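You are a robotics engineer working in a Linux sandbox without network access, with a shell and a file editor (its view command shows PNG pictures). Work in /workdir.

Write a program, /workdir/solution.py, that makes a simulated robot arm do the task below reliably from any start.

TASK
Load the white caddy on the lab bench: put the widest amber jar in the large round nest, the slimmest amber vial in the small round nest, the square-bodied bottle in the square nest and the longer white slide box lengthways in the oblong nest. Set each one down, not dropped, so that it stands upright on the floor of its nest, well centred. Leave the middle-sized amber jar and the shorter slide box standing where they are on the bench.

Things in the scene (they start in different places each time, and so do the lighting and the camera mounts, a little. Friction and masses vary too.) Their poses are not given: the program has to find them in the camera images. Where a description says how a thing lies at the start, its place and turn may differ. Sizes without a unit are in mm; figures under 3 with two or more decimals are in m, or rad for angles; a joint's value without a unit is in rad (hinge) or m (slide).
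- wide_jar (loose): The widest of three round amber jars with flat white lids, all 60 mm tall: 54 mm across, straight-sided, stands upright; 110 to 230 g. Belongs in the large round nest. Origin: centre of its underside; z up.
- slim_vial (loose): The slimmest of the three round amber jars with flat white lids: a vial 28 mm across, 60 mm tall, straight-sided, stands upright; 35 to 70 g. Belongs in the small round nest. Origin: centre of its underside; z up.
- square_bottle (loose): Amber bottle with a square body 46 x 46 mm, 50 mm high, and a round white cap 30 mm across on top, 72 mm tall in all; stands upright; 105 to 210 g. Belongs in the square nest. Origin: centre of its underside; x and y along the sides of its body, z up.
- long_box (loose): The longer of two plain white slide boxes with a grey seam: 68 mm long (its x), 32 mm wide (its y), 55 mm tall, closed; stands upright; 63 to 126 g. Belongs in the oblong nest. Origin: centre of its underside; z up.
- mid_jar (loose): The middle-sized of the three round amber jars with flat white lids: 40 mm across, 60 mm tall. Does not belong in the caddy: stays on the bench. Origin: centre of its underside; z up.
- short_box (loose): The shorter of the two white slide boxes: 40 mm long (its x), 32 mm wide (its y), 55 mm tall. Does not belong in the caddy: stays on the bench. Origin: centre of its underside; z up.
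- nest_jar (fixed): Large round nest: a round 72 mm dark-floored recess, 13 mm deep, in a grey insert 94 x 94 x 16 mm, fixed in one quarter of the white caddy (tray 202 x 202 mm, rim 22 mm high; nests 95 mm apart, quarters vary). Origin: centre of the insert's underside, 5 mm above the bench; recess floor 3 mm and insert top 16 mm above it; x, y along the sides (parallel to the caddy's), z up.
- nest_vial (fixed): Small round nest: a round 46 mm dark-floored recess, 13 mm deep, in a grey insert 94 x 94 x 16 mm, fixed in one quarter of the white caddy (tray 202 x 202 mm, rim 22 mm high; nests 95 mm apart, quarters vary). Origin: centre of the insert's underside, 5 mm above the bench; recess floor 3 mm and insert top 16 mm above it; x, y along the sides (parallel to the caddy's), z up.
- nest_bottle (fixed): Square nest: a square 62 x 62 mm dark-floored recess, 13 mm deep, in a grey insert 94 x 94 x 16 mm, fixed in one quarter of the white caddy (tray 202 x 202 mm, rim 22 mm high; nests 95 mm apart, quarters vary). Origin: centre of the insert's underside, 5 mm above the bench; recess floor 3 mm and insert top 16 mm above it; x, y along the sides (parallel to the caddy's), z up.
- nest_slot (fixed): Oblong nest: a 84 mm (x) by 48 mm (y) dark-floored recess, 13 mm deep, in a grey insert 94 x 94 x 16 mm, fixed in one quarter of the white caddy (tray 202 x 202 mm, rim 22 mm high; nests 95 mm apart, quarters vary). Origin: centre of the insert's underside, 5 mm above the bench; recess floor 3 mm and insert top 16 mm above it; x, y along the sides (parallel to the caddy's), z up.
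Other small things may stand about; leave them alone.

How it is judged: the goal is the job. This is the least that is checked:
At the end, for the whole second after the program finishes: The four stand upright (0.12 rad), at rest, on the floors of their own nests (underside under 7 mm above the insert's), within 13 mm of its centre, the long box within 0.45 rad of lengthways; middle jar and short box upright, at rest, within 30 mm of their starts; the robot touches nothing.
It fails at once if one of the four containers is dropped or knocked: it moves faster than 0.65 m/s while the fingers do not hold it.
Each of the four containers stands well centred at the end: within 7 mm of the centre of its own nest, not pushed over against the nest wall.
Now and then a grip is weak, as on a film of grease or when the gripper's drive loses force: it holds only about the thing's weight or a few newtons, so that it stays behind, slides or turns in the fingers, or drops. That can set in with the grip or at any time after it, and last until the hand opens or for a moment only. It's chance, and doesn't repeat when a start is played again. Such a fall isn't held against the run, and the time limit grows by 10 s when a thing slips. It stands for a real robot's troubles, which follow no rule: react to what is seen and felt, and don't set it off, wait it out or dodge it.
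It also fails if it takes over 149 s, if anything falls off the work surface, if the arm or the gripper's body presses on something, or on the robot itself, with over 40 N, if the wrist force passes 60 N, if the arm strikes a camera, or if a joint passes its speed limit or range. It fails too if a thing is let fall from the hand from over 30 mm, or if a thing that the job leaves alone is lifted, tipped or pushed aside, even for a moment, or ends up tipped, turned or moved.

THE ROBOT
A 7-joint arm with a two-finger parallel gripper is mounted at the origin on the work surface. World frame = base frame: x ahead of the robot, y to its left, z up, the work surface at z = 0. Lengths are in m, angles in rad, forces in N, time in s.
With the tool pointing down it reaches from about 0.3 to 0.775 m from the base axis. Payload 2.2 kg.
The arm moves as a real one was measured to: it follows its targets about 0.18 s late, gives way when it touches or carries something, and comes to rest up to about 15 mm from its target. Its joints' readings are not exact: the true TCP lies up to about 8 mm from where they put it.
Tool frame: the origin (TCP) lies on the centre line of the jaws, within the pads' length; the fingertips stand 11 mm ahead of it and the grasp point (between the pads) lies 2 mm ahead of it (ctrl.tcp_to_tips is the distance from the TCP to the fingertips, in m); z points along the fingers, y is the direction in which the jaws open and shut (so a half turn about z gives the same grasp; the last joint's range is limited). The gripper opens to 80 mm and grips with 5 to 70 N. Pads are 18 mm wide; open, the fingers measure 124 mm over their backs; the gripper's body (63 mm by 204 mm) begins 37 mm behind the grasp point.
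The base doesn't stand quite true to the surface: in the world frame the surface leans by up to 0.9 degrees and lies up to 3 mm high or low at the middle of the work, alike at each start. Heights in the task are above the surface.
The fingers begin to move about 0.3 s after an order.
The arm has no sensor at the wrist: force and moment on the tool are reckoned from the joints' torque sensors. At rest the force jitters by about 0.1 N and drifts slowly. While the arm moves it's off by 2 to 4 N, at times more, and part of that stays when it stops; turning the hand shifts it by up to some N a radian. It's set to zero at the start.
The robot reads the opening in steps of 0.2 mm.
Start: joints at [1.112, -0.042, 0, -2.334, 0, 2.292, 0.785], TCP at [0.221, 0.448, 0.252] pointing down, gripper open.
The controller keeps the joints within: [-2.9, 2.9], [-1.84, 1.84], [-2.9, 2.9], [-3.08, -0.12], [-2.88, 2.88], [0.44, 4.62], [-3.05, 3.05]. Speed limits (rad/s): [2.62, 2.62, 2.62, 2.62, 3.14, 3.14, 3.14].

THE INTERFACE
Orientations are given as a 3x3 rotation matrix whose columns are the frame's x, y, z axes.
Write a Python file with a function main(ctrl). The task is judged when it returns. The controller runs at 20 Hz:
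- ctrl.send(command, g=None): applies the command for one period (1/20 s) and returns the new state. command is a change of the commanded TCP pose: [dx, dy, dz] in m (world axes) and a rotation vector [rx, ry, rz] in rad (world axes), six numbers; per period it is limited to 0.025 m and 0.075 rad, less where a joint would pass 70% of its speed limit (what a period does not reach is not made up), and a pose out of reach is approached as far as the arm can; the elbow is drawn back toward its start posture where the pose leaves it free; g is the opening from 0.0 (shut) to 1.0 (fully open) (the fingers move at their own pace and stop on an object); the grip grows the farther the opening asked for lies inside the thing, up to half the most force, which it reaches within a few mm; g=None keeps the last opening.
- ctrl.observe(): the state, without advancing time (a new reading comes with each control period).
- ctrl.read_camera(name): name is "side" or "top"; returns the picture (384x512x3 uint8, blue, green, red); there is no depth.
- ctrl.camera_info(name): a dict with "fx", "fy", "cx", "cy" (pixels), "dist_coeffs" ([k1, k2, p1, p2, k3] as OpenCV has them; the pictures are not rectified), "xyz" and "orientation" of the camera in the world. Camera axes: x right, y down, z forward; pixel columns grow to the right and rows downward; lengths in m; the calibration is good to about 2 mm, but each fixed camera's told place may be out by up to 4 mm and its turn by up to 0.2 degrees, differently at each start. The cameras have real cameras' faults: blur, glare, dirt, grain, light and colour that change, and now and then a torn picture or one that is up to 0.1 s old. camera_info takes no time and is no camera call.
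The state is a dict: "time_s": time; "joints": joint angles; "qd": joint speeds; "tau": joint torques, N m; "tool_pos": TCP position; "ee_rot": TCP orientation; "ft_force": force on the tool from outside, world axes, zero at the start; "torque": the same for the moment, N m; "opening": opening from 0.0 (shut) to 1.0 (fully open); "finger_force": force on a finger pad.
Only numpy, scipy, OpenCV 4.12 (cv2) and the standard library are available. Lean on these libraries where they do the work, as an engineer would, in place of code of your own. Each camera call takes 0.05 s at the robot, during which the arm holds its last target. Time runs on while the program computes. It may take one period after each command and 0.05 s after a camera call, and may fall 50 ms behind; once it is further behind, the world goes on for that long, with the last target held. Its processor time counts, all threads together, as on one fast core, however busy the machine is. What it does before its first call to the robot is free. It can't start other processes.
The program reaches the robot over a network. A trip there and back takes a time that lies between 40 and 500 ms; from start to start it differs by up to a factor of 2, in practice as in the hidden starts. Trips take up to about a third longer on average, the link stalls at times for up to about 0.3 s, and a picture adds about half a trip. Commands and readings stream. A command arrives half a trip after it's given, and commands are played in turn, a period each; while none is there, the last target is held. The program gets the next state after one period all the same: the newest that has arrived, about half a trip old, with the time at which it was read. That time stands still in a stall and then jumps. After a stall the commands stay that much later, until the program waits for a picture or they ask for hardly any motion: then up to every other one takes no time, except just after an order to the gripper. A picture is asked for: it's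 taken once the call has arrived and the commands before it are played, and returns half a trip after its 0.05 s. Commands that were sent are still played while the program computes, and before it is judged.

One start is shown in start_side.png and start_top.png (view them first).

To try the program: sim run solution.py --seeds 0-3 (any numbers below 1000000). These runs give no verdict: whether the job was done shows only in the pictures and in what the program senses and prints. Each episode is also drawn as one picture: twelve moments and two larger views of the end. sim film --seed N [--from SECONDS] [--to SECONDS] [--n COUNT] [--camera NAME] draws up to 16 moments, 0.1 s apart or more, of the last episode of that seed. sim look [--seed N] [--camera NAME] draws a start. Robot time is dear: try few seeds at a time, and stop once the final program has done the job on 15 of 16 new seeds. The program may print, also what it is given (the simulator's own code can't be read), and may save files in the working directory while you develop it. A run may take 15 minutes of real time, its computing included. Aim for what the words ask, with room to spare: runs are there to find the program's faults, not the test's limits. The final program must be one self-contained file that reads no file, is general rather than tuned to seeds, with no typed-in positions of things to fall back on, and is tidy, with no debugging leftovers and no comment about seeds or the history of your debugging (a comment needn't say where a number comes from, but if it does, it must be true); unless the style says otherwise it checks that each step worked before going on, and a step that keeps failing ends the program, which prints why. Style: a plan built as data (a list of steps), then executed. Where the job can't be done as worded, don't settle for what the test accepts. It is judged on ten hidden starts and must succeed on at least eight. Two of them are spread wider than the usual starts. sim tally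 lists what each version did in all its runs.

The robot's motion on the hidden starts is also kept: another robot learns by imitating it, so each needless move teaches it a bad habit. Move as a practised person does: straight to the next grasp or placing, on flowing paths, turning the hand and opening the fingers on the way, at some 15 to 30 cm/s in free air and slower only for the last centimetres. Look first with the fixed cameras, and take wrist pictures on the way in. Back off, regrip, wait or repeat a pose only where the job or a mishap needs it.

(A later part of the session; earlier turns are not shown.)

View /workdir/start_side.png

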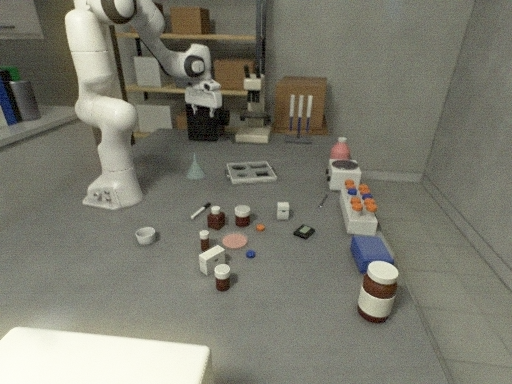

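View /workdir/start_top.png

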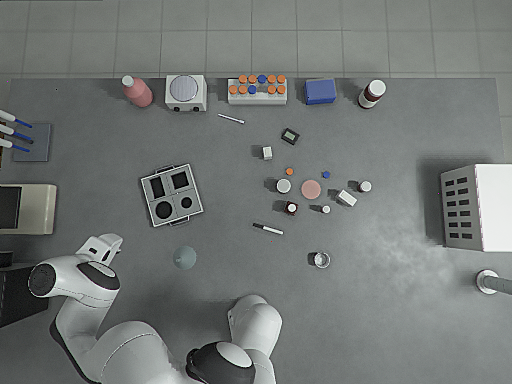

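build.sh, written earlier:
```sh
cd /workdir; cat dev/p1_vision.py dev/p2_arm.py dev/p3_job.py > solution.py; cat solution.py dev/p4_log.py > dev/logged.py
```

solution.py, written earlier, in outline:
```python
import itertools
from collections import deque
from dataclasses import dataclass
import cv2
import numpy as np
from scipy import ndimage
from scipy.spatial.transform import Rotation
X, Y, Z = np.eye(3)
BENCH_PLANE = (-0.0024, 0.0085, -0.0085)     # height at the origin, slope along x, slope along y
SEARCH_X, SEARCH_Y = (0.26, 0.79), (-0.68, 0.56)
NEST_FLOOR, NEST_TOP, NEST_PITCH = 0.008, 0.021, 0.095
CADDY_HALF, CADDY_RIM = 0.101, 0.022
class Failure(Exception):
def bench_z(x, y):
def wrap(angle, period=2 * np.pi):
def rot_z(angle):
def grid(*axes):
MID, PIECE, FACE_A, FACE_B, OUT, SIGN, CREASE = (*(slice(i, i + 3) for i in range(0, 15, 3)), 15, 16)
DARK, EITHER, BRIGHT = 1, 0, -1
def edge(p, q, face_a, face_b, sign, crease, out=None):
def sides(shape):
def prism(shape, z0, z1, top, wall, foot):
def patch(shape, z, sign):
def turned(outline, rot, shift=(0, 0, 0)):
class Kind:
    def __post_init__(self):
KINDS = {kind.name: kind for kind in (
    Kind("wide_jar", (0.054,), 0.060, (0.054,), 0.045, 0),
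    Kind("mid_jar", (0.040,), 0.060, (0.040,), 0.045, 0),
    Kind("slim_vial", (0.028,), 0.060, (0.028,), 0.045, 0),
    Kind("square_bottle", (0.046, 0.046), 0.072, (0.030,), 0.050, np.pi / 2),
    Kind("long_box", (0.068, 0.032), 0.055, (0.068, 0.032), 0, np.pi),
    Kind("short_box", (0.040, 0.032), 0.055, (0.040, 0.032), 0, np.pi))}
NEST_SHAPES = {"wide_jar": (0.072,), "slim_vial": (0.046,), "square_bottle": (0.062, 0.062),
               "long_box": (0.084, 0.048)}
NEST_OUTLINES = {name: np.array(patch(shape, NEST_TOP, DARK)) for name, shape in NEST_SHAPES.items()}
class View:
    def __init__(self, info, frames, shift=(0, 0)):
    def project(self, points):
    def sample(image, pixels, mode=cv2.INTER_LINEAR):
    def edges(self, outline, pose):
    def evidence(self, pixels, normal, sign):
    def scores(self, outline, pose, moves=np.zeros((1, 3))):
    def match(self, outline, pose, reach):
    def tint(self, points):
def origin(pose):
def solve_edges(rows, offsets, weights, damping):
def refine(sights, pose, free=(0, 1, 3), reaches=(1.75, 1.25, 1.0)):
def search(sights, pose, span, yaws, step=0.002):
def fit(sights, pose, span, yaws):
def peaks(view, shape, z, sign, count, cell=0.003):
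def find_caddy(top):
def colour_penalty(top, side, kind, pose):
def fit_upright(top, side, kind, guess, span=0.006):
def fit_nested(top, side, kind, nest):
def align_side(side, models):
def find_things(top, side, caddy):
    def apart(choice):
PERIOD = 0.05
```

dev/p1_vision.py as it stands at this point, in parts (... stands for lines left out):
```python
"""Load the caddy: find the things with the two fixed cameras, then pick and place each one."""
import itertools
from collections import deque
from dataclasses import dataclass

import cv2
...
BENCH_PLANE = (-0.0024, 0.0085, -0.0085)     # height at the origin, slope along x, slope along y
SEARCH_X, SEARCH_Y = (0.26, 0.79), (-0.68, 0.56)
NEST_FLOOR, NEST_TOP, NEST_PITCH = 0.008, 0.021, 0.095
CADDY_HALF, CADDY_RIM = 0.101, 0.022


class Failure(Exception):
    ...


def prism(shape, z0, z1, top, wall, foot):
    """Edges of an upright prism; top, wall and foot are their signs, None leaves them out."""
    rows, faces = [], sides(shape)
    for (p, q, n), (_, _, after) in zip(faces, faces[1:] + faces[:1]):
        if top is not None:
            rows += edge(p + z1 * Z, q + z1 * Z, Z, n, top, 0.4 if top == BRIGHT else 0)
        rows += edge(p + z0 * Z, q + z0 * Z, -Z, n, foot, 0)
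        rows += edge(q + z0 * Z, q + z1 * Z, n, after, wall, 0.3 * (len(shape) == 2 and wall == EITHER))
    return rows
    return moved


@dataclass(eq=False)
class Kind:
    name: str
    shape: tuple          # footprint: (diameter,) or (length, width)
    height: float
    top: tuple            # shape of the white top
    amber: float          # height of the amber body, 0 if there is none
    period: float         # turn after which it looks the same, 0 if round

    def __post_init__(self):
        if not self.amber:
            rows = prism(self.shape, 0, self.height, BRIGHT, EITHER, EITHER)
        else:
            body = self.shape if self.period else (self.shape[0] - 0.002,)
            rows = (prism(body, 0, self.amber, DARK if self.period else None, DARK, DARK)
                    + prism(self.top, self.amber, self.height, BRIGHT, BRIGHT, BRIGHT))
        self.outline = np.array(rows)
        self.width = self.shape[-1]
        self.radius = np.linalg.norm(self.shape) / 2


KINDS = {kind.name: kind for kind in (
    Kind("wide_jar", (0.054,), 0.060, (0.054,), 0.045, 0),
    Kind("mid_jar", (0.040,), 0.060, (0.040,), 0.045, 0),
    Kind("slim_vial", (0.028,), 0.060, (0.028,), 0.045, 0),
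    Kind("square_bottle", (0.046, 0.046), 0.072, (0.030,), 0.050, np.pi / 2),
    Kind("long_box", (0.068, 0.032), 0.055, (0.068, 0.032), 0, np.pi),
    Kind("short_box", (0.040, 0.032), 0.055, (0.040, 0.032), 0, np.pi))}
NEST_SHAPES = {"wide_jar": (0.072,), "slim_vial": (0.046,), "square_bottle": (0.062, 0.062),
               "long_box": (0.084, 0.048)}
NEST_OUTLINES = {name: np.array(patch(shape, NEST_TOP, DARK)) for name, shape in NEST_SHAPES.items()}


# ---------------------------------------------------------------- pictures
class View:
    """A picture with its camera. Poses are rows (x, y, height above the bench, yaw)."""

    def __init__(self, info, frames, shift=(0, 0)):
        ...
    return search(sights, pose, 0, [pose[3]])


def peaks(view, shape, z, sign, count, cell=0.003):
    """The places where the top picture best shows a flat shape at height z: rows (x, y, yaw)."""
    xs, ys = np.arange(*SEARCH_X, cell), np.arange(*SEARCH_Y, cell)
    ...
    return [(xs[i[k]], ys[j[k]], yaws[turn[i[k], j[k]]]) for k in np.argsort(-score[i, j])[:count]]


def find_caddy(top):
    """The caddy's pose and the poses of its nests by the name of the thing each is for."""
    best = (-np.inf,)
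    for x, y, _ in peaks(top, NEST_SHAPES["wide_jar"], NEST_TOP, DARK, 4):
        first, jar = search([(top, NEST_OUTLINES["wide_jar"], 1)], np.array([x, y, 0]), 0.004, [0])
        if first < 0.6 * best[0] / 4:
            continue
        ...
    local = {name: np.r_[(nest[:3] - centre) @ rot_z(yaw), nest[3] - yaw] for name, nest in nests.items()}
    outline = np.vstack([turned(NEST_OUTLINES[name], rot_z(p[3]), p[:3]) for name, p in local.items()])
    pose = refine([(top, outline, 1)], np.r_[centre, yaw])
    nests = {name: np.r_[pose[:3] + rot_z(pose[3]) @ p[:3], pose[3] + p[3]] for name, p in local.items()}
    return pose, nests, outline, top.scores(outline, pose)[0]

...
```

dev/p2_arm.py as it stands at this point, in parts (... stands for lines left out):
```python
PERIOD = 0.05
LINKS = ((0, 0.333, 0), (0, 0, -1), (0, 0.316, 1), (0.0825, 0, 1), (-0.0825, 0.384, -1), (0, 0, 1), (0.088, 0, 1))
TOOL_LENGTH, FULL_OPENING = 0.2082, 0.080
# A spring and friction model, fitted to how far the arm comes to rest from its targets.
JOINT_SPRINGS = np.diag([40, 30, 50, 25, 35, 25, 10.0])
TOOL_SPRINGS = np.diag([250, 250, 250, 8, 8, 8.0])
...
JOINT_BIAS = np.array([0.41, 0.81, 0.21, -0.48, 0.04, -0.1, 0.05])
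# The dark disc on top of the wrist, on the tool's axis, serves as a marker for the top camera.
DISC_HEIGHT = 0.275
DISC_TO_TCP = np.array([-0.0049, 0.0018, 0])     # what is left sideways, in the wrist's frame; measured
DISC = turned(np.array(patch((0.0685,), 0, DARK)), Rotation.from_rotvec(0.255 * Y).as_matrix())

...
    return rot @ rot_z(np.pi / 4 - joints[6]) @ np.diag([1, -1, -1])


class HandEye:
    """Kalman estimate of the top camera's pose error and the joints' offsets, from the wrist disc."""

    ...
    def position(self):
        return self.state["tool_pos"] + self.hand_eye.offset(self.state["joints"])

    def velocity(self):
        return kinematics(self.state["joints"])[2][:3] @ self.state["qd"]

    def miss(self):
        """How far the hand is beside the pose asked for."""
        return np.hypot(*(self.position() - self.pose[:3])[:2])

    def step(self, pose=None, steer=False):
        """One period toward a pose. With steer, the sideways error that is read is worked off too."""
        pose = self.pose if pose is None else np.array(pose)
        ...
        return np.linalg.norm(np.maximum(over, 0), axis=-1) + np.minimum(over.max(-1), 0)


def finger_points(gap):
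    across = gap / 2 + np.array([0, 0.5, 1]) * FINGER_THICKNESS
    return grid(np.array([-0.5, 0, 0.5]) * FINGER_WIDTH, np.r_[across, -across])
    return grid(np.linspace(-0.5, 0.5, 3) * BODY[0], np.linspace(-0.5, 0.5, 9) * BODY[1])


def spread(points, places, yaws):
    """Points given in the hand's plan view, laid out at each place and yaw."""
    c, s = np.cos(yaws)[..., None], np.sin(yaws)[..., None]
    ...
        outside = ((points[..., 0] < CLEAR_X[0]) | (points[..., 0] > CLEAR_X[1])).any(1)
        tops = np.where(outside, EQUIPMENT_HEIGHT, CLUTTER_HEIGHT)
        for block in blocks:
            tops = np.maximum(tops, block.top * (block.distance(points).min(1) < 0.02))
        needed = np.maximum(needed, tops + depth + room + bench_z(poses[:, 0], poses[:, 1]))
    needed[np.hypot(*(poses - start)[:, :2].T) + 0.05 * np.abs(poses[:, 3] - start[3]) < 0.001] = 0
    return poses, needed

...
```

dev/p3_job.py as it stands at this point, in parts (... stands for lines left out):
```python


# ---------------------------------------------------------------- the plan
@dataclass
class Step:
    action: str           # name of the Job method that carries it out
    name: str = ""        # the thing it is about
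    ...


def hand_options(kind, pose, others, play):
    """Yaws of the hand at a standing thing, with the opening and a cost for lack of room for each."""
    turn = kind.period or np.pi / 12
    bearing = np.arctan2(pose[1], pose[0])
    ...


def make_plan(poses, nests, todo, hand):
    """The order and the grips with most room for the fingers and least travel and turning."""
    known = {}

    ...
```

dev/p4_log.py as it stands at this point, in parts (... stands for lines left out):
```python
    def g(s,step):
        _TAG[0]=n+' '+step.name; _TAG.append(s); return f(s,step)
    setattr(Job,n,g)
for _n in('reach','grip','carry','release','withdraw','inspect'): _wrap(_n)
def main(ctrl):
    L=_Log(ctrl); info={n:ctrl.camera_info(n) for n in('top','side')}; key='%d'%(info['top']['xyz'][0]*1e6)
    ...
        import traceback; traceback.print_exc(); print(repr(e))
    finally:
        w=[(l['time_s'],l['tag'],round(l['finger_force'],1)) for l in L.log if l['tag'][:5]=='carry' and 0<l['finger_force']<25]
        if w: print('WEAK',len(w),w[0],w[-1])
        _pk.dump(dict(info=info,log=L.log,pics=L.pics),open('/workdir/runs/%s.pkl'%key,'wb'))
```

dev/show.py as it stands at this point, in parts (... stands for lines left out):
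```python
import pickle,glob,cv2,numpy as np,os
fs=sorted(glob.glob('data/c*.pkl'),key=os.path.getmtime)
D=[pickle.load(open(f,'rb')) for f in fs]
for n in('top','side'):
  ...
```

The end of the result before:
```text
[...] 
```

```bash
cd /workdir; python3 - <<'E'
p='dev/p1_vision.py';s=open(p).read()
s=s.replace('''"""Load the caddy: find the things with the two fixed cameras, then pick and place each one."""''','''"""Load the caddy: four containers go from the bench into their nests.

The things are found by fitting their outlines to the edges in the two fixed cameras' pictures. The
top camera also sees a dark disc on the wrist, which ties the arm's readings to what it sees. The job
is a list of steps; each step checks its result, and a mishap puts steps for recovery into the list.
"""''')
s=s.replace("from dataclasses import dataclass","from dataclasses import dataclass, field, replace").replace("from collections import deque","from collections import Counter, deque")
s=s.replace("        rows += edge(p + z0 * Z, q + z0 * Z, -Z, n, foot, 0)","        rows += edge(p + z0 * Z, q + z0 * Z, -Z if z0 == 0 else 0 * Z, n, foot, 0, n - Z)")
s=s.replace("are their signs, None leaves them out","are their signs, a top of None is left out")
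a=s.index('@dataclass(eq=False)');b=s.index('NEST_SHAPES =')
s=s[:a]+'''@dataclass(eq=False)
class Form:
    """A container in one way of resting. A lying one has its lid toward its own x."""
    shape: tuple          # footprint: (diameter,) or (along x, along y)
    height: float
    period: float         # turn after which it looks the same, 0 if round
    outline: np.ndarray
    marks: np.ndarray     # flat outline by which it is spotted from above
    white: np.ndarray     # points where it looks white from above
    amber: np.ndarray     # points where it looks amber, None for a box
    lying: bool = False

    @property
    def width(self):
        return self.shape[-1]


def spots(shape, x, z):
    return grid(*[[-0.25, 0, 0.25]] * 2, [0]) * [shape[0], shape[-1], 0] + [x, 0, z]


def box_form(shape, height, lying=False):
    return Form(shape, height, np.pi, np.array(prism(shape, 0, height, BRIGHT, EITHER, EITHER)),
                np.array(patch(shape, height, BRIGHT)), spots(shape, 0, height), None, lying)


def box_forms(length, width, height):
    return [box_form((length, width), height), box_form((height, length), width, True),
            box_form((height, width), length, True)]


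def jar_forms(shape, height, lid, shoulder):
    square, width = len(shape) == 2, shape[0]
    body = shape if square else (width - 0.002,)
    outline = np.array(prism(body, 0, shoulder, DARK if square else None, DARK, DARK)
                       + prism((lid,), shoulder, height, BRIGHT, BRIGHT, BRIGHT))
    standing = Form(shape, height, np.pi / 2 * square, outline, np.array(patch((lid,), height, BRIGHT)),
                    spots((lid,), 0, height), np.vstack([spots((width / 2,), 0, z) for z in (0.018, 0.03)]))
    parts = (((shoulder, width), (shoulder - height) / 2, DARK), ((height - shoulder, lid), shoulder / 2, BRIGHT))
    marks = np.vstack([turned(np.array(patch(size, width / 2, sign)), np.eye(3), x * X) for size, x, sign in parts])
    amber, white = (spots(size, x, width / 2 + size[1] / 3) for size, x, _ in parts)
    laid = turned(outline, Rotation.from_rotvec(np.pi / 2 * Y).as_matrix(), [-height / 2, 0, width / 2])
    return [standing, Form((height, width), width, 2 * np.pi, laid, marks, white, amber, True)]


FORMS = {"wide_jar": jar_forms((0.054,), 0.060, 0.054, 0.045),
         "mid_jar": jar_forms((0.040,), 0.060, 0.040, 0.045),
         "slim_vial": jar_forms((0.028,), 0.060, 0.028, 0.045),
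         "square_bottle": jar_forms((0.046, 0.046), 0.072, 0.030, 0.050),
         "long_box": box_forms(0.068, 0.032, 0.055),
         "short_box": box_forms(0.040, 0.032, 0.055)}
STANDING = {name: forms[0] for name, forms in FORMS.items()}
'''+s[b:]
s=s.replace('''

# ---------------------------------------------------------------- pictures''','''

@dataclass(eq=False)
class Thing:
    """A form at a pose: (x, y, height of its underside above the bench, yaw)."""
    form: Form
    pose: np.ndarray
    score: float = 0.0    # how well the pictures bear it out

    @property
    def top(self):
        return self.pose[2] + self.form.height

    @property
    def base(self):
        """The middle of the face on which it should stand."""
        shift = np.array([-self.form.shape[0], 0, self.form.height]) / 2 * self.form.lying
        return origin(self.pose) + rot_z(self.pose[3]) @ shift

    def distance(self, points):
        """Of points in plan view from its footprint, negative inside."""
        local = (points - self.pose[:2]) @ rot_z(self.pose[3])[:2, :2]
        if len(self.form.shape) == 1:
            return np.linalg.norm(local, axis=-1) - self.form.width / 2
        over = np.abs(local) - np.array(self.form.shape) / 2
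        return np.linalg.norm(np.maximum(over, 0), axis=-1) + np.minimum(over.max(-1), 0)


# ---------------------------------------------------------------- pictures''')
s=s.replace('''"""A picture with its camera. Poses are rows (x, y, height above the bench, yaw)."""''','''"""A picture with its camera."""''')
s=s.replace("CADDY_HALF, CADDY_RIM = 0.101, 0.022\n","")
s=s.replace("NEST_OUTLINES =","TRAY = box_form((0.202, 0.202), 0.022)\nNEST_OUTLINES =")
a=s.index('def peaks(');b=s.index('def find_caddy')
s=s[:a]+'''def peaks(view, marks, period, count, cell=0.003):
    """The poses on the bench at which the top picture best shows a flat outline."""
    xs, ys = np.arange(*SEARCH_X, cell), np.arange(*SEARCH_Y, cell)
    cells = grid(xs, ys)
    pixels = view.project(np.c_[cells, marks[0, 2] + bench_z(*cells.T)]).reshape(len(xs), len(ys), 2)
    plan = view.sample(view.grey, pixels)
    gx, gy = (cv2.Scharr(plan, -1, *d, scale=1 / 32) for d in ((0, 1), (1, 0)))
    norm = np.hypot(gx, gy) + view.floor
    gx, gy = gx / norm, gy / norm
    yaws = np.arange(0, period, np.pi / 14) if period else [0.0]
    half = int(np.hypot(marks[:, 0], marks[:, 1]).max() / cell) + 2
    maps = []
    for yaw in yaws:
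        o = turned(marks, rot_z(yaw))
        kernels = np.zeros((2 * half + 1, 2 * half + 1, 2), np.float32)
        np.add.at(kernels, tuple(np.round(o[:, :2] / cell).astype(int).T + half), o[:, [SIGN]] * o[:, OUT][:, :2])
        maps.append(cv2.filter2D(gx, -1, kernels[..., 0]) + cv2.filter2D(gy, -1, kernels[..., 1]))
    score, turn = np.max(maps, 0), np.argmax(maps, 0)
    i, j = np.nonzero(score == ndimage.maximum_filter(score, 11))
    return [np.array([xs[i[k]], ys[j[k]], 0, yaws[turn[i[k], j[k]]]]) for k in np.argsort(-score[i, j])[:count]]


def spot(top, form, count):
    return peaks(top, form.marks, form.period if len(form.marks) != 24 else 0, count)


'''+s[b:]
s=s.replace('''    for x, y, _ in peaks(top, NEST_SHAPES["wide_jar"], NEST_TOP, DARK, 4):''','''    for guess in peaks(top, NEST_OUTLINES["wide_jar"], 0, 4):''').replace("np.array([x, y, 0]), 0.004","guess, 0.004")
s=s.replace('''    """The caddy's pose and the poses of its nests by the name of the thing each is for."""''','''    """The tray, the outline of its nests, and each container as it should stand in its nest."""''')
a=s.index('    nests = {name: np.r_[pose[:3] + rot_z')
s=s[:a]+'''    goals = {name: Thing(STANDING[name], np.r_[pose[:3] + rot_z(pose[3]) @ p[:3] + NEST_FLOOR * Z, pose[3] + p[3]])
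             for name, p in local.items()}
    return Thing(TRAY, pose, top.scores(outline, pose)[0]), outline, goals


def colour_penalty(top, side, form, pose):
    """How badly the colours at a pose disagree with a white lid and, where due, an amber body."""
    def tint(view, points):
        return view.tint(origin(pose) + points @ rot_z(pose[3]).T)

    light, red, blue = tint(top, form.white)
    penalty = 3 * max(0, np.hypot(red, blue) - 0.1) + 2 * max(0, -light) * (pose[2] == 0)
    light, red, _ = tint(top if form.lying else side, form.white / [1, 1, 2] if form.amber is None else form.amber)
    amber = np.clip(min(red / 0.15, -light / 0.4), 0, 1)
    return penalty + (0.25 if form.lying else 0.12) * (amber if form.amber is None else 1 - amber)


def fit_thing(top, side, form, guess, span, turn=np.pi):
    """The thing that best fits the pictures within span and turn of a guess."""
    turn = min(turn, form.period / 2)
    yaws = guess[3] + np.linspace(-turn, turn, 2 * int(np.ceil(turn / 0.17)) + 1)
    above = beside = form.outline
    if guess[2] == NEST_FLOOR:        # leave out the edges that a nest hides or mimics
        beside = form.outline[form.outline[:, 2] > NEST_TOP - NEST_FLOOR + 0.004]
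        above = beside[beside[:, SIGN] != DARK]
    score, pose = fit([(top, above, 1.0), (side, beside, 0.6)], guess, span, yaws)
    return Thing(form, pose, score - colour_penalty(top, side, form, pose))


def align_side(side, models):
    """Shift the side picture so that it agrees with the top one about (outline, pose) pairs."""
    shifts = grid(*[np.arange(-4, 4.1, 0.5)] * 2)
    total = 0
    for outline, pose in models:
        points, normal, sign, weight = side.edges(outline, pose)
        evidence = side.evidence(side.project(points) + shifts[:, None], normal, sign)
        total = total + np.maximum(evidence @ weight / weight.sum(), 0) ** 2
    side.shift = side.shift + shifts[total.argmax()]
    parts = [side.match(outline, pose, 1.25)[1:] for outline, pose in models]
    side.shift = side.shift + solve_edges(*map(np.concatenate, zip(*parts)), [0.1, 0.1])
    return side.shift


def find_things(top, side, tray):
    """The six containers standing on the bench."""
    guesses = {}
    for name, form in STANDING.items():
        found = [pose for pose in spot(top, form, 24) if tray.distance(pose[:2]) > 0.012]
        guesses[name] = sorted(found[:12], key=lambda pose: colour_penalty(top, side, form, pose) > 0.3)[:7]
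    align_side(side, [(STANDING[name].outline, refine([(top, STANDING[name].outline, 1)], pose, (0, 1)))
                      for name in ("wide_jar", "mid_jar", "slim_vial") for pose in guesses[name][:3]])
    options = [sorted((fit_thing(top, side, form, pose, 0.012 if form.amber is None else 0.006)
                       for pose in guesses[name]), key=lambda thing: -thing.score)[:4]
               for name, form in STANDING.items()]

    def apart(choice):
        return all(np.hypot(*(a.pose - b.pose)[:2]) > 0.035 for a, b in itertools.combinations(choice, 2))

    choices = sorted(itertools.product(*options), key=lambda choice: -sum(thing.score for thing in choice))
    return dict(zip(STANDING, next(filter(apart, choices), choices[0])))


def find_again(top, side, before, name, near, others, tray):
    """A container that got away near a place, standing or lying; before is the first top picture."""
    options = []
    for form in FORMS[name]:
        guesses = [pose for pose in spot(top, form, 40) if np.hypot(*(pose[:2] - near[:2])) < 0.35]
        for guess in guesses[:8]:
            levels = [NEST_TOP] + [NEST_FLOOR] * (not form.lying) if tray.distance(guess[:2]) < 0 else [0]
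            for level in levels:
                ray = top.eye - origin(guess)
                thing = fit_thing(top, side, form, guess + np.r_[level * ray / ray[2], 0], 0.01,
                                  0.34 if form.lying else np.pi)
                if form.lying:        # what was there from the first is clutter
                    thing.score -= max(0, before.scores(form.outline, thing.pose)[0] - 0.2)
                if all(other.distance(thing.pose[:2]) > 0.008 for other in others):
                    options.append(thing)
    return max(options, key=lambda thing: thing.score, default=None)


def seam_contrast(views, box):
    """Positive if the seam and latch of a lying box show toward its own x, negative if the other way."""
    length, width = box.form.shape
    along = np.array([[0.010], [0.0125], [0.015]])
    total = 0
    for view in views:
        across = np.linspace(-0.3, 0.3, 9) * width
        shades = [view.sample(view.grey, view.project(origin(box.pose) + np.stack(np.broadcast_arrays(
            end * along, across, box.form.height), -1) @ rot_z(box.pose[3]).T)).mean() for end in (1, -1)]
        total += np.log(shades[1] / shades[0])
    return total
'''
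open(p,'w').write(s)

p='dev/p2_arm.py';s=open(p).read()
s=s.replace("[-0.0049, 0.0018, 0]","[-0.0048, 0.0022, 0]")
a=s.index('@dataclass\nclass Block');b=s.index('def finger_points')
s=s[:a]+s[b:]
s=s.replace("blocks","obstacles").replace("for block in obstacles","for thing in obstacles").replace("block.top * (block.distance","thing.top * (thing.distance")
s=s.replace("0.05 * np.abs(poses[:, 3] - start[3]) < 0.001","0.05 * np.hypot(*(poses - start)[:, 3:].T) < 0.001")
s=s.replace('''class HandEye:''','''def can_follow(joints, poses):
    """Whether the joints can take the hand through the poses, well within their ranges and speeds."""
    for pose in poses:
        tcp, rot, jacobian = kinematics(joints)
        inverse = np.linalg.pinv(jacobian)
        move = inverse @ np.r_[pose[:3] - tcp, turn_between(rot, hand_rot(pose))]
        joints = joints + move + PERIOD * (np.eye(7) - inverse @ jacobian) @ (REST_JOINTS - joints)
        if np.abs(move).max() > 1.7 * PERIOD or (np.abs(joints - JOINT_RANGES.mean(1)) > np.ptp(JOINT_RANGES, 1) / 2 - 0.1).any():
            return False
    return True


class HandEye:''')
s=s.replace("# A spring and","JOINT_RANGES = np.array([[-2.9, 2.9], [-1.84, 1.84], [-2.9, 2.9], [-3.08, -0.12], [-2.88, 2.88], [0.44, 4.62],\n                         [-3.05, 3.05]])\nREST_JOINTS = np.array([1.112, -0.042, 0, -2.334, 0, 2.292, 0.785])\n# A spring and")
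s=s.replace('''    def velocity(self):
        return kinematics(self.state["joints"])[2][:3] @ self.state["qd"]

''','')
s=s.replace('''    def step(self''','''    def blocked_below(self):
        """Whether the hand has stopped sinking although it is asked to go on."""
        new, old = self.states[-1], self.states[-4]
        return (self.position()[2] > self.past[-self.lag][0][2] + 0.002
                and old["tool_pos"][2] - new["tool_pos"][2] < 0.004 * (new["time_s"] - old["time_s"]))

    def step(self''')
open(p,'w').write(s)
E
cat > dev/p3_job.py <<'E'


# ---------------------------------------------------------------- the plan
@dataclass
class Step:
    action: str           # name of the Job method that carries it out
    name: str = ""        # of the container it is about
    hand: np.ndarray = field(default=None, repr=False)     # pose of the hand at its end
    gap: float = 0.0      # between the open fingers
    goal: Thing = None    # how the container should stand at its end


def grip_pose(thing, yaw, lean=0.0):
    if not thing.form.lying:
        return np.r_[origin(thing.pose) + GRIP_HEIGHT * Z, yaw, lean]
    point = thing.base + rot_z(thing.pose[3]) @ (0.042 * X)
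    return np.r_[point + max(0.003, thing.form.height / 2 - 0.022) * Z, yaw, lean]


def transfer(name, pick, pick_gap, goal, put, put_gap):
    return [Step("reach", name, pick, pick_gap), Step("grip", name, pick, pick_gap),
            Step("carry", name, put, goal=goal), Step("release", name, gap=put_gap, goal=goal)]


def hand_options(thing, others, play):
    """Yaws of the hand at a standing thing, with the opening and a cost for lack of room for each."""
    form, pose = thing.form, thing.pose
    yaws = pose[3] * bool(form.period) + (form.period or np.pi / 12) * np.arange(-40, 41)
    yaws = yaws[np.abs(np.arctan2(pose[1], pose[0]) + np.pi / 4 - yaws) < 2.5]      # range of the last joint
    fingers = spread(finger_points(form.width), pose[None], yaws)
    body = spread(body_points(), pose[None], yaws)
    room, cost = np.full(len(yaws), 0.05), np.zeros(len(yaws))
    for other in others:
        room = np.minimum(room, other.distance(fingers).min(1))
        headroom = pose[2] + GRIP_HEIGHT + BODY_HEIGHT - other.top
        cost += max(0, 0.016 - headroom) ** 2 * 8000 * (other.distance(body).min(1) < 0.005)
    cost += 30 * np.maximum(0, np.maximum(CLEAR_X[0] - body[..., 0].min(1), body[..., 0].max(1) - CLEAR_X[1]))
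    cost += 6 * (np.maximum(0, 0.024 - room) / 0.016) ** 2
    return yaws, np.minimum(form.width + 2 * np.clip(room / 2, 0.004, play), FULL_OPENING), cost


def plan_loading(things, goals, todo, hand):
    """The order and the grips with most room for the fingers and least travel and turning."""
    @functools.cache
    def options(name, done):
        others = [goals[n] if n in done else thing for n, thing in things.items() if n != name]
        return hand_options(things[name], others, 0.015), hand_options(goals[name], others, 0.010)

    plans = []
    for order in itertools.permutations(todo):
        steps, total, last = [], 0, hand
        for count, name in enumerate(order):
            thing, goal = things[name], goals[name]
            (picks, pick_gaps, pick_cost), (puts, put_gaps, put_cost) = options(name, frozenset(order[:count]))
            there, back = np.hypot(*(thing.pose[:2] - last[:2])), np.hypot(*(thing.pose - goal.pose)[:2])
            first, second = np.abs(picks - last[3])[:, None], np.abs(puts - picks[:, None])
            cost = (pick_cost[:, None] + put_cost + 0.3 * (first + second)
                    + np.maximum(there / SPEED, first / TURN_SPEED) + np.maximum(back / SPEED, second / TURN_SPEED))
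            i, j = np.unravel_index(cost.argmin(), cost.shape)
            total, last = total + cost[i, j], grip_pose(goal, puts[j])
            steps += transfer(name, grip_pose(thing, picks[i]), pick_gaps[i], goal, last, put_gaps[j])
        plans.append((total, steps))
    return min(plans, key=lambda plan: plan[0])[1]


def hand_room(hand, gap, others):
    """Least distance of the fingers, the hand's body and the wrist from other things and low clutter."""
    a = np.linspace(0, 2 * np.pi, 12, endpoint=False)
    ring = np.c_[np.cos(a), np.sin(a)]
    layers = [(finger_points(gap), (TIPS, -0.015)), (body_points(), (-BODY_HEIGHT, -0.065, -0.095)),
              (0.075 * ring, (-0.11, -0.15)), (0.11 * ring, (-0.2,))]
    local = np.vstack([np.c_[points, np.full(len(points), z)] for points, heights in layers for z in heights])
    points = hand[:3] + local @ hand_rot(hand).T
    heights = points[:, 2] - bench_z(points[:, 0], points[:, 1])
    edge_room = np.minimum(points[:, 0] - CLEAR_X[0] + 0.02, CLEAR_X[1] + 0.02 - points[:, 0])
    return min(np.maximum(edge_room, heights - EQUIPMENT_HEIGHT).min(),
               *(np.maximum(other.distance(points[:, :2]), heights - other.top).min() for other in others))


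def plan_standing_up(name, thing, others, free_places, arm):
    """Take a lying container with the hand leant toward its lid, lean over by a right angle, set it down."""
    gap = min(thing.form.width + 0.024, FULL_OPENING)
    options = []
    for halves, lean in itertools.product(range(-3, 4), np.radians([45, 35, 25])):
        yaw, sense = thing.pose[3] + halves * np.pi, (-1) ** halves
        if abs(np.arctan2(thing.pose[1], thing.pose[0]) + np.pi / 4 - yaw) > 2.9:
            continue
        pick = grip_pose(thing, yaw, -sense * lean)
        held = (thing.base - pick[:3]) @ hand_rot(pick)
        pick_room = hand_room(pick, gap, others)
        for place, turn in itertools.product(free_places, np.pi / 6 * np.arange(-5, 6)):
            put = np.r_[0, 0, 0, yaw + turn, sense * (np.pi / 2 - lean)]
            goal = Thing(STANDING[name], np.r_[place[:2], 0, put[3] + np.pi / 2 * (thing.form.width > STANDING[name].width)])
            put[:3] = goal.base - hand_rot(put) @ held
            room = min(pick_room, 0.015) + min(hand_room(put, gap, others), 0.015)
            options.append((-300 * room + 0.5 * abs(turn) + 0.3 * abs(yaw - arm.pose[3]) + 4 * abs(lean - 0.65)
                            + 4 * np.hypot(*(place - thing.pose)[:2]), pick, goal, put))
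    for _, pick, goal, put in sorted(options, key=lambda option: option[0])[:120]:
        stops = [arm.pose, pick, put, np.r_[put[:2], 0.15, put[3], 0]]
        if can_follow(arm.state["joints"], np.vstack([arc(a, b, leaning_hand(), others) for a, b in zip(stops, stops[1:])])):
            if min(hand_room(pick, gap, others), hand_room(put, gap, others)) > 0.002:
                return transfer(name, pick, gap, goal, put, gap)
    raise Failure(f"{name} has fallen over where the hand cannot stand it up")


# ---------------------------------------------------------------- carrying it out
SEEN, FIRM_GRIP, CENTRED, TRIES = 0.25, 20.0, 0.0055, 5


class Mishap(Exception):
    """A step did not work out. Its remedy is the steps to take; with resume, the plan then goes on."""

    def __init__(self, reason, remedy, resume=False):
        super().__init__(reason)
        self.remedy, self.resume = remedy, resume


class Job:
    def __init__(self, ctrl):
        self.ctrl, self.arm = ctrl, Arm(ctrl)
        self.home = self.arm.pose
        self.sighted = set()          # the areas in which the wrist has been seen
        self.todo = list(NEST_SHAPES)
        self.inspected = False

    def run(self):
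        plan, mishaps = [Step("survey")], Counter()
        while plan or not self.inspected:
            plan = plan or self.make_plan()
            step = plan.pop(0)
            try:
                getattr(self, step.action)(step)
            except Mishap as mishap:
                print(f"{step.action} {step.name}: {mishap}")
                mishaps[step.action, step.name] += 1
                if mishaps[step.action, step.name] >= TRIES:
                    raise Failure(f"{step.action} {step.name} keeps failing: {mishap}") from None
                plan = mishap.remedy + (plan if mishap.resume else [])

    def make_plan(self):
        for name in self.todo:
            thing = self.things[name]
            if thing.form.lying:
                places = [pose for pose in [thing.pose] * int(thing.pose[2] == 0) + self.first_places
                          if all(other.distance(pose[:2]) > 0.04 for other in self.obstacles(name))]
                return (plan_standing_up(name, thing, self.obstacles(name), places, self.arm)
                        + [Step("withdraw", name), Step("find", name)])
        return plan_loading(self.things, self.goals, self.todo, self.arm.pose) + [Step("withdraw"), Step("inspect")]

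    # ---- helpers
    def view(self, camera, count=1):
        return View(self.ctrl.camera_info(camera), [self.ctrl.read_camera(camera) for _ in range(count)])

    def obstacles(self, but=None):
        return [thing for name, thing in self.things.items() if name != but] + [self.tray]

    def follow(self, poses, watch=None, steer=True):
        for pose in poses:
            self.arm.step(pose, steer)
            if watch:
                watch()

    def straight(self, end, progress):
        return self.arm.pose + progress[:, None] * (end - self.arm.pose)

    def brake(self, periods):
        velocity = self.arm.pose - self.arm.past[-2][0]
        velocity[2] = max(velocity[2], 0)
        self.follow(self.arm.pose + np.cumsum(np.linspace(1, 0, periods + 1)[1:])[:, None] * velocity)

    def sight_wrist(self):
        top = self.view("top")
        self.arm.state = self.ctrl.observe()
        return self.arm.hand_eye.update(top, self.arm.state)

    def approach(self, end, parts, obstacles, slow, area, pause, watch):
        """Go to a pose. With a pause height, stop that far above it to see where the wrist really is."""
        above = end + [0, 0, pause, 0, 0]
        self.follow(arc(self.arm.pose, above, parts, obstacles, 0.25 if pause else slow), watch)
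        if pause:
            self.follow([above] * 8, watch)
            if self.sight_wrist() or self.sight_wrist():
                self.sighted.add(area)
            self.follow(self.straight(end, descent(pause, slow)), watch)

    def look_again(self, name):
        return [Step("withdraw", name), Step("find", name)]

    def refit(self, top, side, thing, span):
        side.shift = self.caddy_shift if thing.pose[2] > 0 else self.bench_shift
        return fit_thing(top, side, thing.form, thing.pose, span, 0.3)

    def is_seated(self, name, thing):
        goal = self.goals[name]
        return (thing.form is goal.form and thing.pose[2] == NEST_FLOOR
                and np.hypot(*(thing.pose - goal.pose)[:2]) < CENTRED
                and (name != "long_box" or abs(wrap(thing.pose[3] - goal.pose[3], np.pi)) < 0.25))

    # ---- steps
    def survey(self, step):
        top, side = self.view("top", 2), self.view("side")
        self.tray, outline, self.goals = find_caddy(top)
        self.things = find_things(top, side, self.tray)
        unclear = [name for name, thing in {"the caddy": self.tray, **self.things}.items()
                   if thing.score < (0.5 if thing is self.tray else SEEN if name in self.todo else 0.15)]
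        if unclear:
            raise Mishap(f"cannot make out {', '.join(unclear)}", [step])
        self.bench_shift, self.caddy_shift = side.shift, align_side(side, [(outline, self.tray.pose)])
        self.first_view, self.first_places = top, [self.things[name].pose for name in self.todo]

    def reach(self, step):
        arm, thing = self.arm, self.things[step.name]
        start, force = arm.pose, arm.state["ft_force"][2]

        def watch():
            if arm.pose[2] > start[2] + 0.03 or np.hypot(*(arm.pose - start)[:2]) > 0.02:
                arm.jaws = step.gap
            if arm.state["ft_force"][2] > max(force, 0) + 12:
                raise Mishap("the hand came down on something", self.look_again(step.name))

        parts = leaning_hand() if thing.form.lying else empty_hand(max(step.gap, arm.jaws))
        unsure = "bench" not in self.sighted or step.gap < thing.form.width + 0.02 or thing.form.lying
        pause = max(0.05, thing.top + 0.035 - step.hand[2]) if unsure else 0
        self.approach(step.hand, parts, self.obstacles(), 0.1, "bench", pause, watch)
        self.follow([step.hand] * 2, watch)

    def grip(self, step):
        arm, thing = self.arm, self.things[step.name]
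        arm.jaws = thing.form.width - 0.012
        self.follow([arm.pose] * 6, steer=False)
        self.sight_wrist()
        for _ in range(30):
            arm.step()
            if arm.state["finger_force"] > FIRM_GRIP and abs(arm.gap - thing.form.width) < 0.004:
                break
        else:
            if abs(arm.gap - thing.form.width) < 0.004:
                raise Mishap("the grip is weak", [replace(step, action="open"), step], resume=True)
            raise Mishap("the fingers did not close on it", [replace(step, action="open")] + self.look_again(step.name))
        self.held = (thing.base - arm.position()) @ hand_rot(arm.pose) * [1, 0, 1]      # the jaws centre it
        self.gripped = step

    def carry(self, step):
        arm, thing, start = self.arm, self.things[step.name], self.arm.pose
        end = np.r_[step.goal.base - hand_rot(step.hand) @ self.held, step.hand[3:]]
        in_nest = step.goal is self.goals[step.name]
        weakened = False

        def watch():
            nonlocal weakened
            if arm.gap < thing.form.width - 0.005:
                self.heading = step.goal.pose[:2] - start[:2]
                self.brake(6)
                raise Mishap("it slipped out of the fingers", self.look_again(step.name))
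            if arm.state["finger_force"] < FIRM_GRIP:
                if not weakened and np.hypot(*(arm.pose - start)[:2]) < 0.008 < np.hypot(*(end - start)[:2]) - 0.02:
                    raise Mishap("the grip went weak on lifting", [Step("lower", step.name, start),
                                 replace(self.gripped, action="open"), self.gripped, step], resume=True)
                weakened = True

        parts = leaning_hand(0.05) if thing.form.lying else loaded_hand(thing.form, self.held[2])
        pause = 0.024 if in_nest and "caddy" not in self.sighted else 0
        self.approach(end + [0, 0, 0.004 + 0.008 * thing.form.lying, 0, 0], parts, self.obstacles(step.name),
                      0.04, "caddy", pause, watch)
        for _ in range(30):
            if arm.miss() < 0.0025:
                break
            self.follow([arm.pose], watch)
        for count in itertools.count():
            self.follow([arm.pose - [0, 0, 0.014 * PERIOD, 0, 0]], watch, steer=count < 6)
            early = arm.position()[2] - end[2]
            if arm.blocked_below() or (weakened and early < -0.002):
                break
            if arm.pose[2] < end[2] - 0.03:
                raise Failure(f"found nothing to set {step.name} down on")
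        if in_nest and early > 0.009 and not weakened and thing.pose[2] == 0:
            self.sighted.discard("caddy")
            back = [Step("carry", step.name, start, goal=thing), Step("release", step.name, gap=self.gripped.gap, goal=thing)]
            raise Mishap("it does not go down into its nest", back + self.look_again(step.name))

    def lower(self, step):
        """Back down to where it was picked up."""
        def watch():
            if self.arm.gap < self.things[step.name].form.width - 0.005:
                raise Mishap("it slipped out of the fingers", self.look_again(step.name))

        self.brake(3)
        self.follow(self.straight(step.hand, descent(self.arm.pose[2] - step.hand[2], 0.1)), watch)
        self.follow([step.hand] * 2, watch)

    def open(self, step):
        arm = self.arm
        arm.jaws = step.gap
        for _ in range(50):
            arm.step()
            if arm.gap > min(self.things[step.name].form.width + 0.003, step.gap - 0.002) and arm.state["finger_force"] < 1:
                return
        raise Mishap("the fingers do not open", [step], resume=True)

    def release(self, step):
        arm = self.arm
        arm.jaws = step.gap
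        eased = np.r_[arm.pose[:2], arm.position()[2] - 0.002, arm.pose[3:]]
        self.follow(self.straight(eased, np.linspace(0.2, 1, 5)), steer=False)
        self.open(step)
        self.things[step.name] = step.goal
        if step.goal is self.goals[step.name] and step.name in self.todo:
            self.todo.remove(step.name)

    def withdraw(self, step):
        """Out of the top camera's view of the caddy or, after a mishap, of the place where the hand is."""
        arm = self.arm
        self.near = arm.position()
        beside = self.near[1] + 0.22 if step.name else self.tray.pose[1] + 0.18
        place = [np.sqrt(max(0.41 ** 2 - beside ** 2, 0.34 ** 2)), min(beside, 0.52), 0.19]
        bearing = np.arctan2(place[1], place[0]) + np.pi / 4
        end = np.r_[place, np.clip(arm.pose[3], bearing - 2.2, bearing + 2.2), 0] if step.hand is None else step.hand
        parts = leaning_hand() if step.name else empty_hand(arm.jaws)
        self.follow(arc(arm.pose, end, parts, self.obstacles()))

    def find(self, step):
        """Look for a container after a mishap, and for whatever it may have pushed."""
        self.follow([self.arm.pose] * 4)
        top, side = self.view("top", 2), self.view("side")
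        for name in self.todo:
            again = self.refit(top, side, self.things[name], 0.02)
            if name != step.name and again.score > 0.8 * self.things[name].score:
                self.things[name] = again
        side.shift = self.bench_shift
        others = [thing for name, thing in self.things.items() if name != step.name]
        thing = find_again(top, side, self.first_view, step.name, self.near, others, self.tray)
        if thing is None or thing.score < SEEN:
            raise Mishap("cannot see it", [Step("withdraw", step.name, self.home), step])
        if thing.form.lying:
            again = self.refit(self.view("top"), side, thing, 0.012)
            if np.hypot(*(again.pose - thing.pose)[:2]) > 0.004:
                raise Mishap("it is still rolling", [step])
            if thing.form.amber is None:
                # A box most often topples forward, which decides if its seam does not show.
                forward = rot_z(thing.pose[3])[:2, 0] @ self.heading
                thing.pose[3] += np.pi * (seam_contrast([top, side], thing) + 0.01 * np.sign(forward) < 0)
        self.things[step.name] = thing
        self.todo = [name for name in self.todo if name != step.name]
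        if not self.is_seated(step.name, thing):
            self.todo.append(step.name)

    def inspect(self, step):
        for count in (1, 3):
            top, side = self.view("top", count), self.view("side", count)
            seen = {name: self.refit(top, side, goal, 0.012) for name, goal in self.goals.items()}
            amiss = [name for name, thing in seen.items() if thing.score < 0.18 or not self.is_seated(name, thing)]
            if not amiss:
                self.inspected = True
                print("Loaded; off centre by", ", ".join(
                    f"{1000 * np.hypot(*(seen[name].pose - goal.pose)[:2]):.1f} mm ({name})" for name, goal in self.goals.items()))
                return
        self.near = self.tray.pose
        raise Mishap(f"not seated well: {', '.join(amiss)}", [Step("find", name) for name in amiss])


def main(ctrl):
    try:
        Job(ctrl).run()
    except Failure as failure:
        print(f"Stopped: {failure}")
E
python3 - <<'E'
p='/workdir/dev/p2_arm.py';s=open(p).read()
s=s.replace('''def spread(''','''def empty_hand(gap):
    """Parts of the hand as (points in its plan view, depth below the TCP, room to keep beneath)."""
    return [(np.vstack([finger_points(gap), [0, 0]]), TIPS, 0.016), (body_points(), -BODY_HEIGHT, 0.014)]


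def loaded_hand(form, depth):
    load = np.array([point[:2] for p, q, _ in sides(form.shape) for point in (p, (p + q) / 2)])
    return empty_hand(form.width) + [(load, depth, 0.018)]


def leaning_hand(depth=0.02):
    return [(grid(np.linspace(-0.12, 0.12, 7), np.linspace(-0.1, 0.1, 7)), depth, 0.02)]


def spread(''').replace('''    """Poses of one flowing move up, across and down that keeps the hand's parts over the obstacles.

    parts are (points in the hand's plan view, depth below the TCP, room to keep beneath).
    """''','''    """Poses of one flowing move up, across and down that keeps the hand's parts over the obstacles."""''')
open(p,'w').write(s)
p='/workdir/dev/p1_vision.py';s=open(p).read()
s=s.replace("import itertools","import functools\nimport itertools")
open(p,'w').write(s)
p='/workdir/dev/p4_log.py';s=open(p).read()
s=s.replace("for _n in('reach','grip','carry','release','withdraw','inspect'): _wrap(_n)","""for _n in('reach','grip','carry','release','withdraw','inspect','lower','find'): _wrap(_n)
_fa=find_again
def find_again(*a):
    t=_fa(*a); print('  found',t and (t.form.lying,t.form.shape,t.pose.round(3),round(t.score,2)),round(_ARM[0].state['time_s'],1)); return t
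_rf=Job.refit
def _refit(s,top,side,th,span):
    t=_rf(s,top,side,th,span)
    if _TAG[0][:4]=='insp': _END.append('%.2f'%t.score)
    return t
Job.refit=_refit;_END=[]""").replace("        if w: print","        print('scores',*_END)\n        if w: print")
open(p,'w').write(s)
E
cat > dev/tv2.py <<'E'
import sys;sys.path.insert(0,'.')
from solution import *
import pickle,glob,os,time
class C:
    def __init__(s,d): s.d=d
    def observe(s): return s.d['s']
    def camera_info(s,n): return s.d['info'][n]
    def read_camera(s,n): s.d[n]=s.d[n][1:]+s.d[n][:1];return s.d[n][0]
for f in sorted(glob.glob('data/c*.pkl'),key=os.path.getmtime):
    j=Job(C(pickle.load(open(f,'rb'))));t=time.process_time();j.survey(None);t1=time.process_time();p=j.make_plan()
    print('%.2f %.2f'%(t1-t,time.process_time()-t1),round(j.tray.score,2),[round(float(t.score),2) for t in j.things.values()],[(s.name[:4],round(float(s.gap-STANDING[s.name].width)*500)) for s in p if s.gap and s.action!='grip'])
E
sh dev/build.sh; OPENBLAS_NUM_THREADS=1 python3 dev/tv2.py
```

```text
1.61 0.04 0.85 [0.44, 0.37, 0.49, 0.49, 0.53, 0.62] [('wide', 13), ('wide', 10), ('squa', 15), ('squa', 10), ('long', 15), ('long', 10), ('slim', 15), ('slim', 10)]
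1.94 0.04 0.84 [0.53, 0.56, 0.56, 0.6, 0.6, 0.59] [('squa', 15), ('squa', 10), ('slim', 15), ('slim', 10), ('long', 15), ('long', 10), ('wide', 13), ('wide', 10)]
1.79 0.04 0.86 [0.36, 0.38, 0.55, 0.54, 0.49, 0.51] [('wide', 13), ('wide', 10), ('slim', 15), ('slim', 10), ('long', 15), ('long', 10), ('squa', 15), ('squa', 10)]
1.36 0.05 0.88 [0.54, 0.59, 0.49, 0.58, 0.57, 0.4] [('wide', 13), ('wide', 10), ('squa', 15), ('squa', 10), ('long', 15), ('long', 10), ('slim', 12), ('slim', 10)]
1.32 0.04 0.88 [0.52, 0.5, 0.56, 0.5, 0.56, 0.54] [('wide', 13), ('wide', 10), ('long', 15), ('long', 10), ('squa', 15), ('squa', 10), ('slim', 15), ('slim', 10)]
1.52 0.04 0.89 [0.53, 0.55, 0.55, 0.48, 0.47, 0.48] [('squa', 15), ('squa', 10), ('wide', 13), ('wide', 10), ('slim', 15), ('slim', 10), ('long', 15), ('long', 10)]
1.70 0.05 0.89 [0.56, 0.6, 0.57, 0.61, 0.55, 0.47] [('long', 15), ('long', 10), ('slim', 15), ('slim', 10), ('squa', 15), ('squa', 10), ('wide', 13), ('wide', 10)]
1.59 0.04 0.85 [0.5, 0.6, 0.56, 0.56, 0.48, 0.54] [('slim', 15), ('slim', 10), ('squa', 15), ('squa', 10), ('wide', 13), ('wide', 10), ('long', 15), ('long', 10)]
1.36 0.04 0.88 [0.5, 0.44, 0.5, 0.65, 0.58, 0.57] [('slim', 15), ('slim', 10), ('long', 11), ('long', 10), ('squa', 15), ('squa', 10), ('wide', 13), ('wide', 10)]
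1.49 0.03 0.86 [0.44, 0.56, 0.51, 0.48, 0.51, 0.53] [('wide', 13), ('wide', 10), ('long', 15), ('long', 10), ('slim', 15), ('slim', 10), ('squa', 15), ('squa', 10)]
1.48 0.04 0.86 [0.47, 0.47, 0.46, 0.63, 0.49, 0.51] [('slim', 15), ('slim', 10), ('squa', 15), ('squa', 10), ('long', 15), ('long', 10), ('wide', 13), ('wide', 10)]
1.49 0.05 0.85 [0.54, 0.48, 0.43, 0.53, 0.52, 0.43] [('slim', 15), ('slim', 10), ('long', 15), ('long', 10), ('wide', 13), ('wide', 10), ('squa', 15), ('squa', 10)]
1.64 0.03 0.88 [0.52, 0.43, 0.55, 0.56, 0.62, 0.53] [('long', 15), ('long', 10), ('wide', 13), ('wide', 10), ('squa', 15), ('squa', 10), ('slim', 15), ('slim', 10)]
1.59 0.05 0.87 [0.54, 0.4, 0.41, 0.57, 0.54, 0.54] [('slim', 12), ('slim', 10), ('wide', 13), ('wide', 10), ('long', 15), ('long', 10), ('squa', 15), ('squa', 10)]
1.88 0.05 0.89 [0.45, 0.43, 0.57, 0.65, 0.5, 0.55] [('slim', 15), ('slim', 10), ('long', 15), ('long', 10), ('wide', 13), ('wide', 10), ('squa', 15), ('squa', 10)]
1.68 0.05 0.88 [0.55, 0.6, 0.6, 0.6, 0.55, 0.5] [('long', 7), ('long', 10), ('wide', 13), ('wide', 10), ('slim', 15), ('slim', 10), ('squa', 15), ('squa', 10)]
```

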